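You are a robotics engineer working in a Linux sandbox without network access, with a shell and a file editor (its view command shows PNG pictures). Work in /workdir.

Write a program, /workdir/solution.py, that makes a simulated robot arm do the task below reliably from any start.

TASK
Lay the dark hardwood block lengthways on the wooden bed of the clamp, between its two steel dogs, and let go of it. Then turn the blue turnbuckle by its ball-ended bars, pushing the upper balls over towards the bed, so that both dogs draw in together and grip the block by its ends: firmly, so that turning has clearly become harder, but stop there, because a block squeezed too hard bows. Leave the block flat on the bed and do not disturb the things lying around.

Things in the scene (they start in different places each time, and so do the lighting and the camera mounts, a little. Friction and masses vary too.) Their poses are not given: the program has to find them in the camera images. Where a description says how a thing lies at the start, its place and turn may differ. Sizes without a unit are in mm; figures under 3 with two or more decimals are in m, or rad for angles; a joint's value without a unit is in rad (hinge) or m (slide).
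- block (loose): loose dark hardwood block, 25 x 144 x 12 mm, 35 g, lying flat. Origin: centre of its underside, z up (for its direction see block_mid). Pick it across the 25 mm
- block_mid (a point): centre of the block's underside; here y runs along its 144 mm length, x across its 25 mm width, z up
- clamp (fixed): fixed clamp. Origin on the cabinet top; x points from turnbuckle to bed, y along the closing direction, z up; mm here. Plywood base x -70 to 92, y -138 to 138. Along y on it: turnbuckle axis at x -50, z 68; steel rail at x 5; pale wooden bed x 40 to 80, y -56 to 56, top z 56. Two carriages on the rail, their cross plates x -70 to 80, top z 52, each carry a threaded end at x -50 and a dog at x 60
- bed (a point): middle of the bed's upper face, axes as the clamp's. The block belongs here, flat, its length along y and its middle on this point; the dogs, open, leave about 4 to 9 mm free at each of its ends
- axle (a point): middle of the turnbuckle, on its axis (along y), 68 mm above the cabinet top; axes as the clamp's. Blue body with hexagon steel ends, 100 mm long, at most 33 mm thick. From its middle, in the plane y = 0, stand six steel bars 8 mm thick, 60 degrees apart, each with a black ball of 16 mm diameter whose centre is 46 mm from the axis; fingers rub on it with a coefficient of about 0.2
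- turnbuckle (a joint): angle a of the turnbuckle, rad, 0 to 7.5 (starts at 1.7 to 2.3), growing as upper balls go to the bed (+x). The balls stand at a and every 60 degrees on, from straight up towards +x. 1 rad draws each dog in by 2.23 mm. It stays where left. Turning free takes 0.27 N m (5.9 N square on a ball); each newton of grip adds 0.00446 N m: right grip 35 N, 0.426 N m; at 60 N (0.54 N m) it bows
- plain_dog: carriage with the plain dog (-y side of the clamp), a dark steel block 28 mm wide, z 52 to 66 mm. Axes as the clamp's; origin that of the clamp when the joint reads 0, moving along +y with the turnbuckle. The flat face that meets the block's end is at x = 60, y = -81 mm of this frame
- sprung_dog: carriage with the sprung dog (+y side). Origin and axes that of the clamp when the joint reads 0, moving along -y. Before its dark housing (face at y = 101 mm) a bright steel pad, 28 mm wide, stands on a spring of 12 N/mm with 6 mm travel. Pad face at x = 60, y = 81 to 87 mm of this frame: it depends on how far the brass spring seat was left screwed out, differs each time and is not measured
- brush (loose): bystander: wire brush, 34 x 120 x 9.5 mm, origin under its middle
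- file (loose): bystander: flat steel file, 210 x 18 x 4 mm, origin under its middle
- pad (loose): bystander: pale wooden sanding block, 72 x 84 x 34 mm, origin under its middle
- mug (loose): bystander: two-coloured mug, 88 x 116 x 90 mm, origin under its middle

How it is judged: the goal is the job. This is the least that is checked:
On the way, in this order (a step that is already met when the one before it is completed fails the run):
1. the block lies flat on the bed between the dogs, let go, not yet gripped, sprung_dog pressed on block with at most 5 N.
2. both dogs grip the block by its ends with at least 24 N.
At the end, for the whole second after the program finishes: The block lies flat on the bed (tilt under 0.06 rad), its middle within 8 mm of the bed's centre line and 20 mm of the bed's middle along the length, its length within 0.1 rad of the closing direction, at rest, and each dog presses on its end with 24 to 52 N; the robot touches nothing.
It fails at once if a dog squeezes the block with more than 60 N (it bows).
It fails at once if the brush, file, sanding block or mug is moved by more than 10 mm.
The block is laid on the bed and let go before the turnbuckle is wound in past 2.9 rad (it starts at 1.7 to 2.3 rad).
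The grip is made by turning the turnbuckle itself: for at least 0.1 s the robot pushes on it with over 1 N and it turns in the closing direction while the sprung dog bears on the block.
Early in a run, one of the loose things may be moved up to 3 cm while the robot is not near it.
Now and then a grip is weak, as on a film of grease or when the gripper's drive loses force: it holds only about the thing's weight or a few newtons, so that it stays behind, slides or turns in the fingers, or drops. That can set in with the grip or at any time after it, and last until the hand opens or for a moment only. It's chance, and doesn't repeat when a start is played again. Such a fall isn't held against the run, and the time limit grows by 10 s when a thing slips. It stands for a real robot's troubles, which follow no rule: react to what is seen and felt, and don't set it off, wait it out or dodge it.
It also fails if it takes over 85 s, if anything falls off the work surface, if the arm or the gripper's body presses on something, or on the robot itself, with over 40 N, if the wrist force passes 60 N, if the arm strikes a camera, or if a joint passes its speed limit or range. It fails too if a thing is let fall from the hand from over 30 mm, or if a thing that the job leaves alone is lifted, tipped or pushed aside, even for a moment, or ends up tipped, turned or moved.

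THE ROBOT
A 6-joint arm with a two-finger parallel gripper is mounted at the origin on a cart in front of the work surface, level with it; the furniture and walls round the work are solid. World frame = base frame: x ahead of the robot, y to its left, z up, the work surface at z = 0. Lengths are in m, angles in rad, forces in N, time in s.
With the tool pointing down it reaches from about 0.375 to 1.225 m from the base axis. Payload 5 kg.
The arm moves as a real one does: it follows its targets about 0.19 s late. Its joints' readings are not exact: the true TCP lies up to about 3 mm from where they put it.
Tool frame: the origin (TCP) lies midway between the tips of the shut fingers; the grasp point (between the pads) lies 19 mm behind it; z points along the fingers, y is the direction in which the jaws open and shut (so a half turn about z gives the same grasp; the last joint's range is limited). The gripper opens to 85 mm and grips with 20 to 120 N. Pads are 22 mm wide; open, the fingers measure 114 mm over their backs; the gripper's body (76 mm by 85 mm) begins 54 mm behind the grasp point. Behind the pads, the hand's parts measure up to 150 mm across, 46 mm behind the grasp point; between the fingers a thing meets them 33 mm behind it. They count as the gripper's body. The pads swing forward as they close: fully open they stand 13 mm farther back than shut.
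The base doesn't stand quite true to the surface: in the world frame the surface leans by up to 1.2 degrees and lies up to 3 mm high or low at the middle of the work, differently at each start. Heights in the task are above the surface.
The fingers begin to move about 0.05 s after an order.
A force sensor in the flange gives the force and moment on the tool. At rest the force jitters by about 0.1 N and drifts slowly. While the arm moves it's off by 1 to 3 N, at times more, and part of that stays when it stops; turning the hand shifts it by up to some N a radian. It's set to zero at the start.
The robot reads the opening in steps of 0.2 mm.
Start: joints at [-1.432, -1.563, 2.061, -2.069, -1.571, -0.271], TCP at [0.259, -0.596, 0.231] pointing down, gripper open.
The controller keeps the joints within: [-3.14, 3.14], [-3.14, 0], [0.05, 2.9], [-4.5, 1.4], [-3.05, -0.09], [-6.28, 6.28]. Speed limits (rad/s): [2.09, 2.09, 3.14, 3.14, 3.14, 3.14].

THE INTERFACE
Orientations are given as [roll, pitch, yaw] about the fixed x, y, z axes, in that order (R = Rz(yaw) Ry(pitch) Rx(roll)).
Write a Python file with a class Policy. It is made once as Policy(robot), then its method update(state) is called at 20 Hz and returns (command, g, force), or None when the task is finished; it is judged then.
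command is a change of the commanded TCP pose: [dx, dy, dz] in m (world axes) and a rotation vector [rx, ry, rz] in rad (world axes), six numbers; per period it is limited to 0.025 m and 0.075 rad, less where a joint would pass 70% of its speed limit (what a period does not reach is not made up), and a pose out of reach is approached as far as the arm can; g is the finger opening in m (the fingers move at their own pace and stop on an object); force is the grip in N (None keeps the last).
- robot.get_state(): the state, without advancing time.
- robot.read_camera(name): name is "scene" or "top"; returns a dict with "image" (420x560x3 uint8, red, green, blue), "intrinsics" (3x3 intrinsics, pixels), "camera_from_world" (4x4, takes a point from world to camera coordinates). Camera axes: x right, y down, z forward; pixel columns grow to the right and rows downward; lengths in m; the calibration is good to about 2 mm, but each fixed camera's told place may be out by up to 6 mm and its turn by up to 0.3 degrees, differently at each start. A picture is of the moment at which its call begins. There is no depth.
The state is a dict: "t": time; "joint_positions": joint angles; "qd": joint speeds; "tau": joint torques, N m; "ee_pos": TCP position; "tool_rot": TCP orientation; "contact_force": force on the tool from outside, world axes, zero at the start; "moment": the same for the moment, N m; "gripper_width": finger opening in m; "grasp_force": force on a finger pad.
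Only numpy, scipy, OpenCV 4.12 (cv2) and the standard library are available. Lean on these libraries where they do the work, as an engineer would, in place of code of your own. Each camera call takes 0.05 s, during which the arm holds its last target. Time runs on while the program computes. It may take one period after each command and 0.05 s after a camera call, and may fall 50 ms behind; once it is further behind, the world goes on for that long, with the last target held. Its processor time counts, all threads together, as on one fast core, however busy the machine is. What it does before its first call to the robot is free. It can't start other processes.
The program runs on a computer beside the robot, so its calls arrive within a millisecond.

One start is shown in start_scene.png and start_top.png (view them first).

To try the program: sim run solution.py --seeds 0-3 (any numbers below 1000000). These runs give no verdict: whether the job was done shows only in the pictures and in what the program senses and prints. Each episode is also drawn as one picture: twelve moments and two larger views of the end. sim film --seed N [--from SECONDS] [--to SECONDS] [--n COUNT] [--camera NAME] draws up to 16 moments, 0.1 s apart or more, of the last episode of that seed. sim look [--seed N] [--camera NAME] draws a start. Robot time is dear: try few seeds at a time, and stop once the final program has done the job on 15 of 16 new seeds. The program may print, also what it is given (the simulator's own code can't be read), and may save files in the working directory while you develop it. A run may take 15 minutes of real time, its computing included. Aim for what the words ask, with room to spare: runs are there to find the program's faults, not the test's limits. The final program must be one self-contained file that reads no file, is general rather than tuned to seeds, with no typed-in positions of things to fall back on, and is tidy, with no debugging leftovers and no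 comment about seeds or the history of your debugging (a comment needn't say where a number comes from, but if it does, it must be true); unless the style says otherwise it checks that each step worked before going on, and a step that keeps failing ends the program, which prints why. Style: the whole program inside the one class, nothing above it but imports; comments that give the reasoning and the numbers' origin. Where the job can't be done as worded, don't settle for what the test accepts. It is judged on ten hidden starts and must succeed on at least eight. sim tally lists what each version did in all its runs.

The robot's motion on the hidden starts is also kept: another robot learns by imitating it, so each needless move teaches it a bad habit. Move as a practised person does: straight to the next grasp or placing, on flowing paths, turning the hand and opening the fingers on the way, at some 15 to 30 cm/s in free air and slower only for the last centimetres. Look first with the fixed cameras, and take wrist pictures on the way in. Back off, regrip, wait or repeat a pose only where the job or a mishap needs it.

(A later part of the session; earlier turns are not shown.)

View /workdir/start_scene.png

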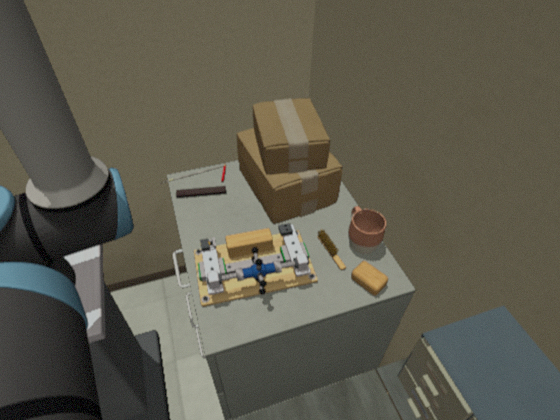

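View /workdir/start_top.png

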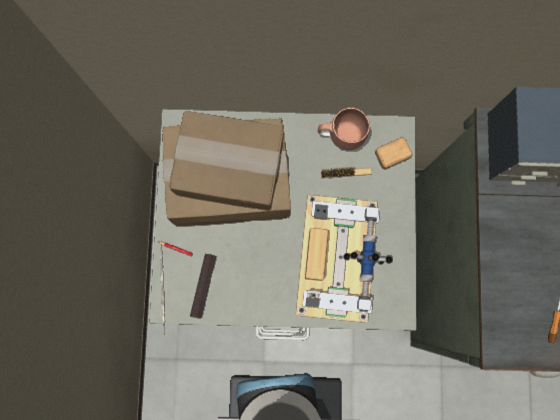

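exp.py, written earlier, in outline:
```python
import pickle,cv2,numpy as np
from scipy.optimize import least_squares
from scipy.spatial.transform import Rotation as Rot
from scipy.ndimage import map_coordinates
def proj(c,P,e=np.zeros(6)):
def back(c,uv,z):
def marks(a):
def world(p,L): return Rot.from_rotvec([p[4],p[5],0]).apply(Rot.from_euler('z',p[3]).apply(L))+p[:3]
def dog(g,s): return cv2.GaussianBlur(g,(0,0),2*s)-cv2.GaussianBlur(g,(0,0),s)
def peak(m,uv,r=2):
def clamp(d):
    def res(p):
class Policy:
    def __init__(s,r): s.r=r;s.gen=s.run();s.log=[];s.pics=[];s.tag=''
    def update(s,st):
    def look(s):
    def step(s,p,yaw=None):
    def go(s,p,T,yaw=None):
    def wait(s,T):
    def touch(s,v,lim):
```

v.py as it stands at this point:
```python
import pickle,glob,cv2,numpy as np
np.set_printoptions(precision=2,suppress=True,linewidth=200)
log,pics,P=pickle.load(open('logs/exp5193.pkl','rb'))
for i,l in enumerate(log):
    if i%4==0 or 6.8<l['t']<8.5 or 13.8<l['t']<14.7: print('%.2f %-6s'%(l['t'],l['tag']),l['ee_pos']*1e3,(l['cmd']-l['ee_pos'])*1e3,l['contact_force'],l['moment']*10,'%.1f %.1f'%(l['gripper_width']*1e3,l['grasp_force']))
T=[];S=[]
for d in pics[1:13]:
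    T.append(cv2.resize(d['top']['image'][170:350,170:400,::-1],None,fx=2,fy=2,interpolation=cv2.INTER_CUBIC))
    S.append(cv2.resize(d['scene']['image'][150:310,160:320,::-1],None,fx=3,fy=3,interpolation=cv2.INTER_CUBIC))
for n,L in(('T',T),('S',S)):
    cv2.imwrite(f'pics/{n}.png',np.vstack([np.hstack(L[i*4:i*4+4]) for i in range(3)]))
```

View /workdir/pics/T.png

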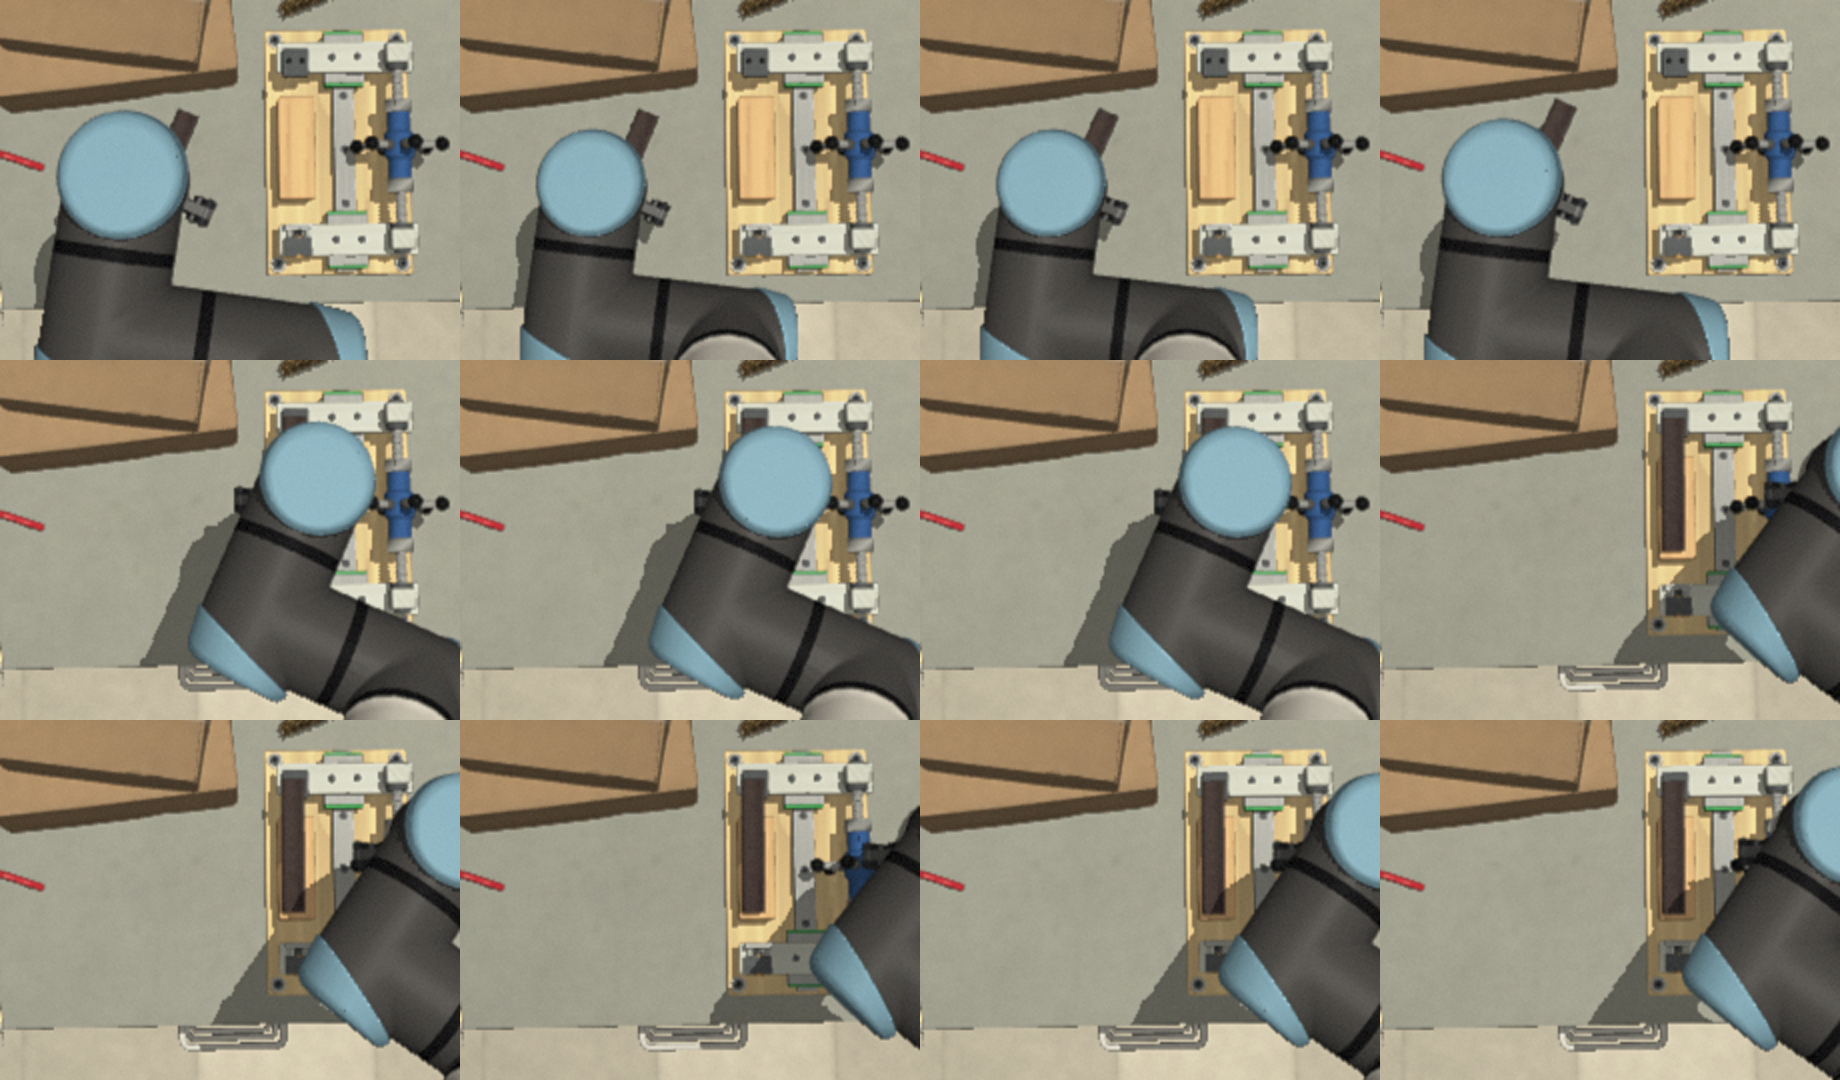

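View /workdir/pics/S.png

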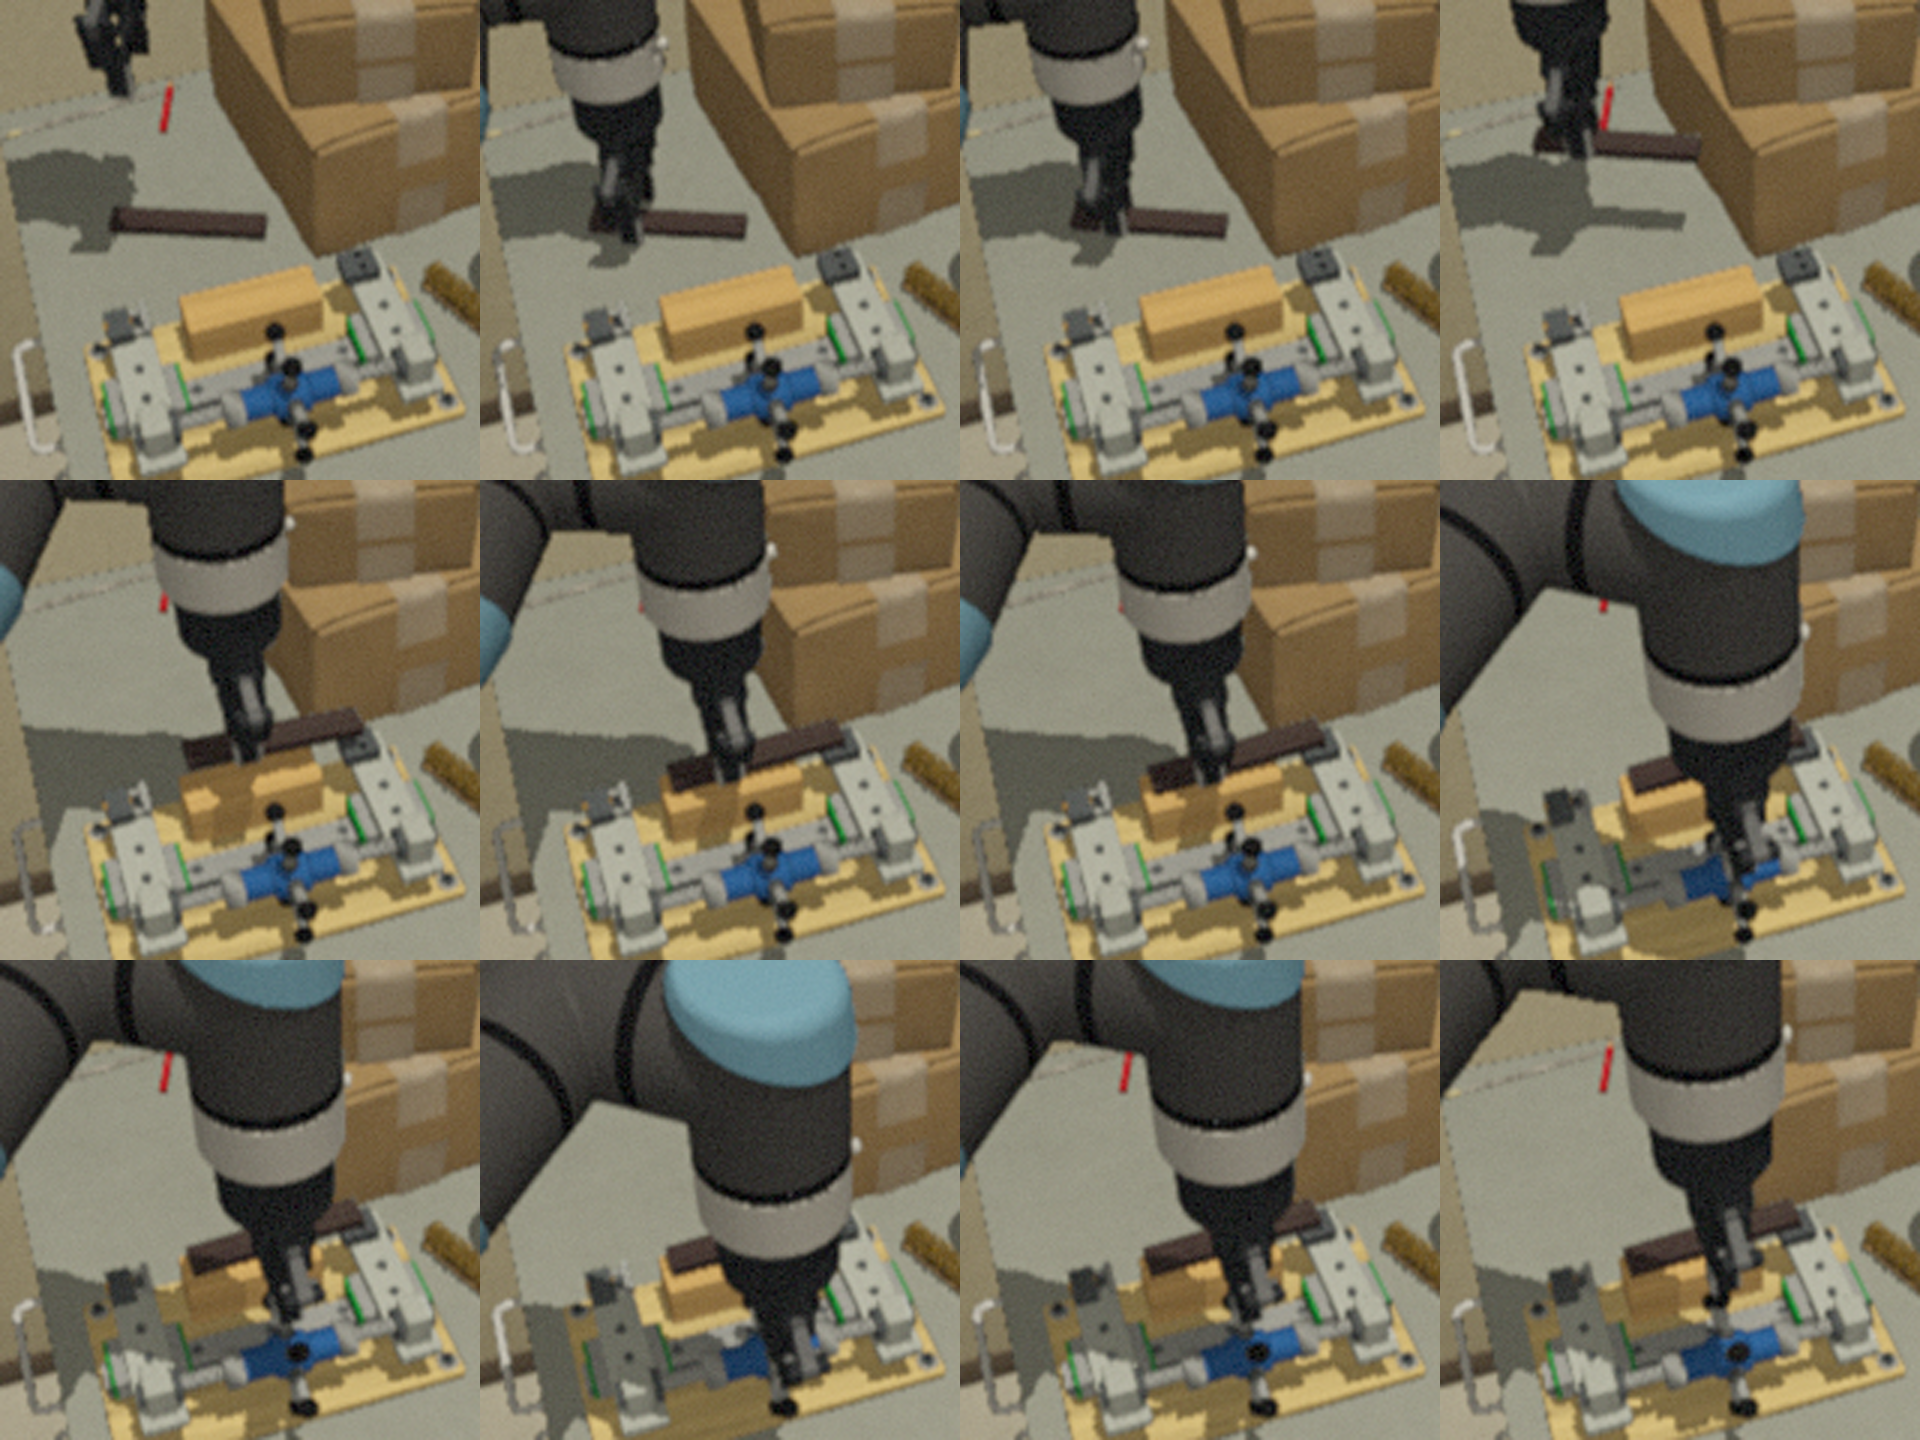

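```bash
cd /workdir; cat > v.py <<'E'
import pickle,glob,cv2,numpy as np
log,pics,P=pickle.load(open('logs/exp5193.pkl','rb'))
R=[]
for i in (1,3,4,6):
    d=pics[i];o=[]
    for n in('top','scene'):
        im=d[n]['image'];L=np.log(im.astype(np.float32)+10);o+=[im[...,::-1]]
    o+=[np.dstack([np.clip(100+400*(L[...,2]-L[...,0]),0,255).astype(np.uint8)]*3)]
    R.append(np.hstack(o))
cv2.imwrite('pics/S.png',np.vstack(R))
from exp import *
d=pics[0]
for uv in [(288,212),(288,206),(176,226),(165,219)]:
    print([back(d['top'],uv,z).round(3) for z in (0,.11)])
E
python3 v.py
```

View /workdir/pics/S.png

```text
[array([0.593, 0.019, 0.   ]), array([0.579, 0.02 , 0.11 ])]
[array([0.607, 0.018, 0.   ]), array([0.592, 0.02 , 0.11 ])]
[array([0.566, 0.273, 0.   ]), array([0.554, 0.254, 0.11 ])]
[array([0.582, 0.298, 0.   ]), array([0.569, 0.277, 0.11 ])]
```

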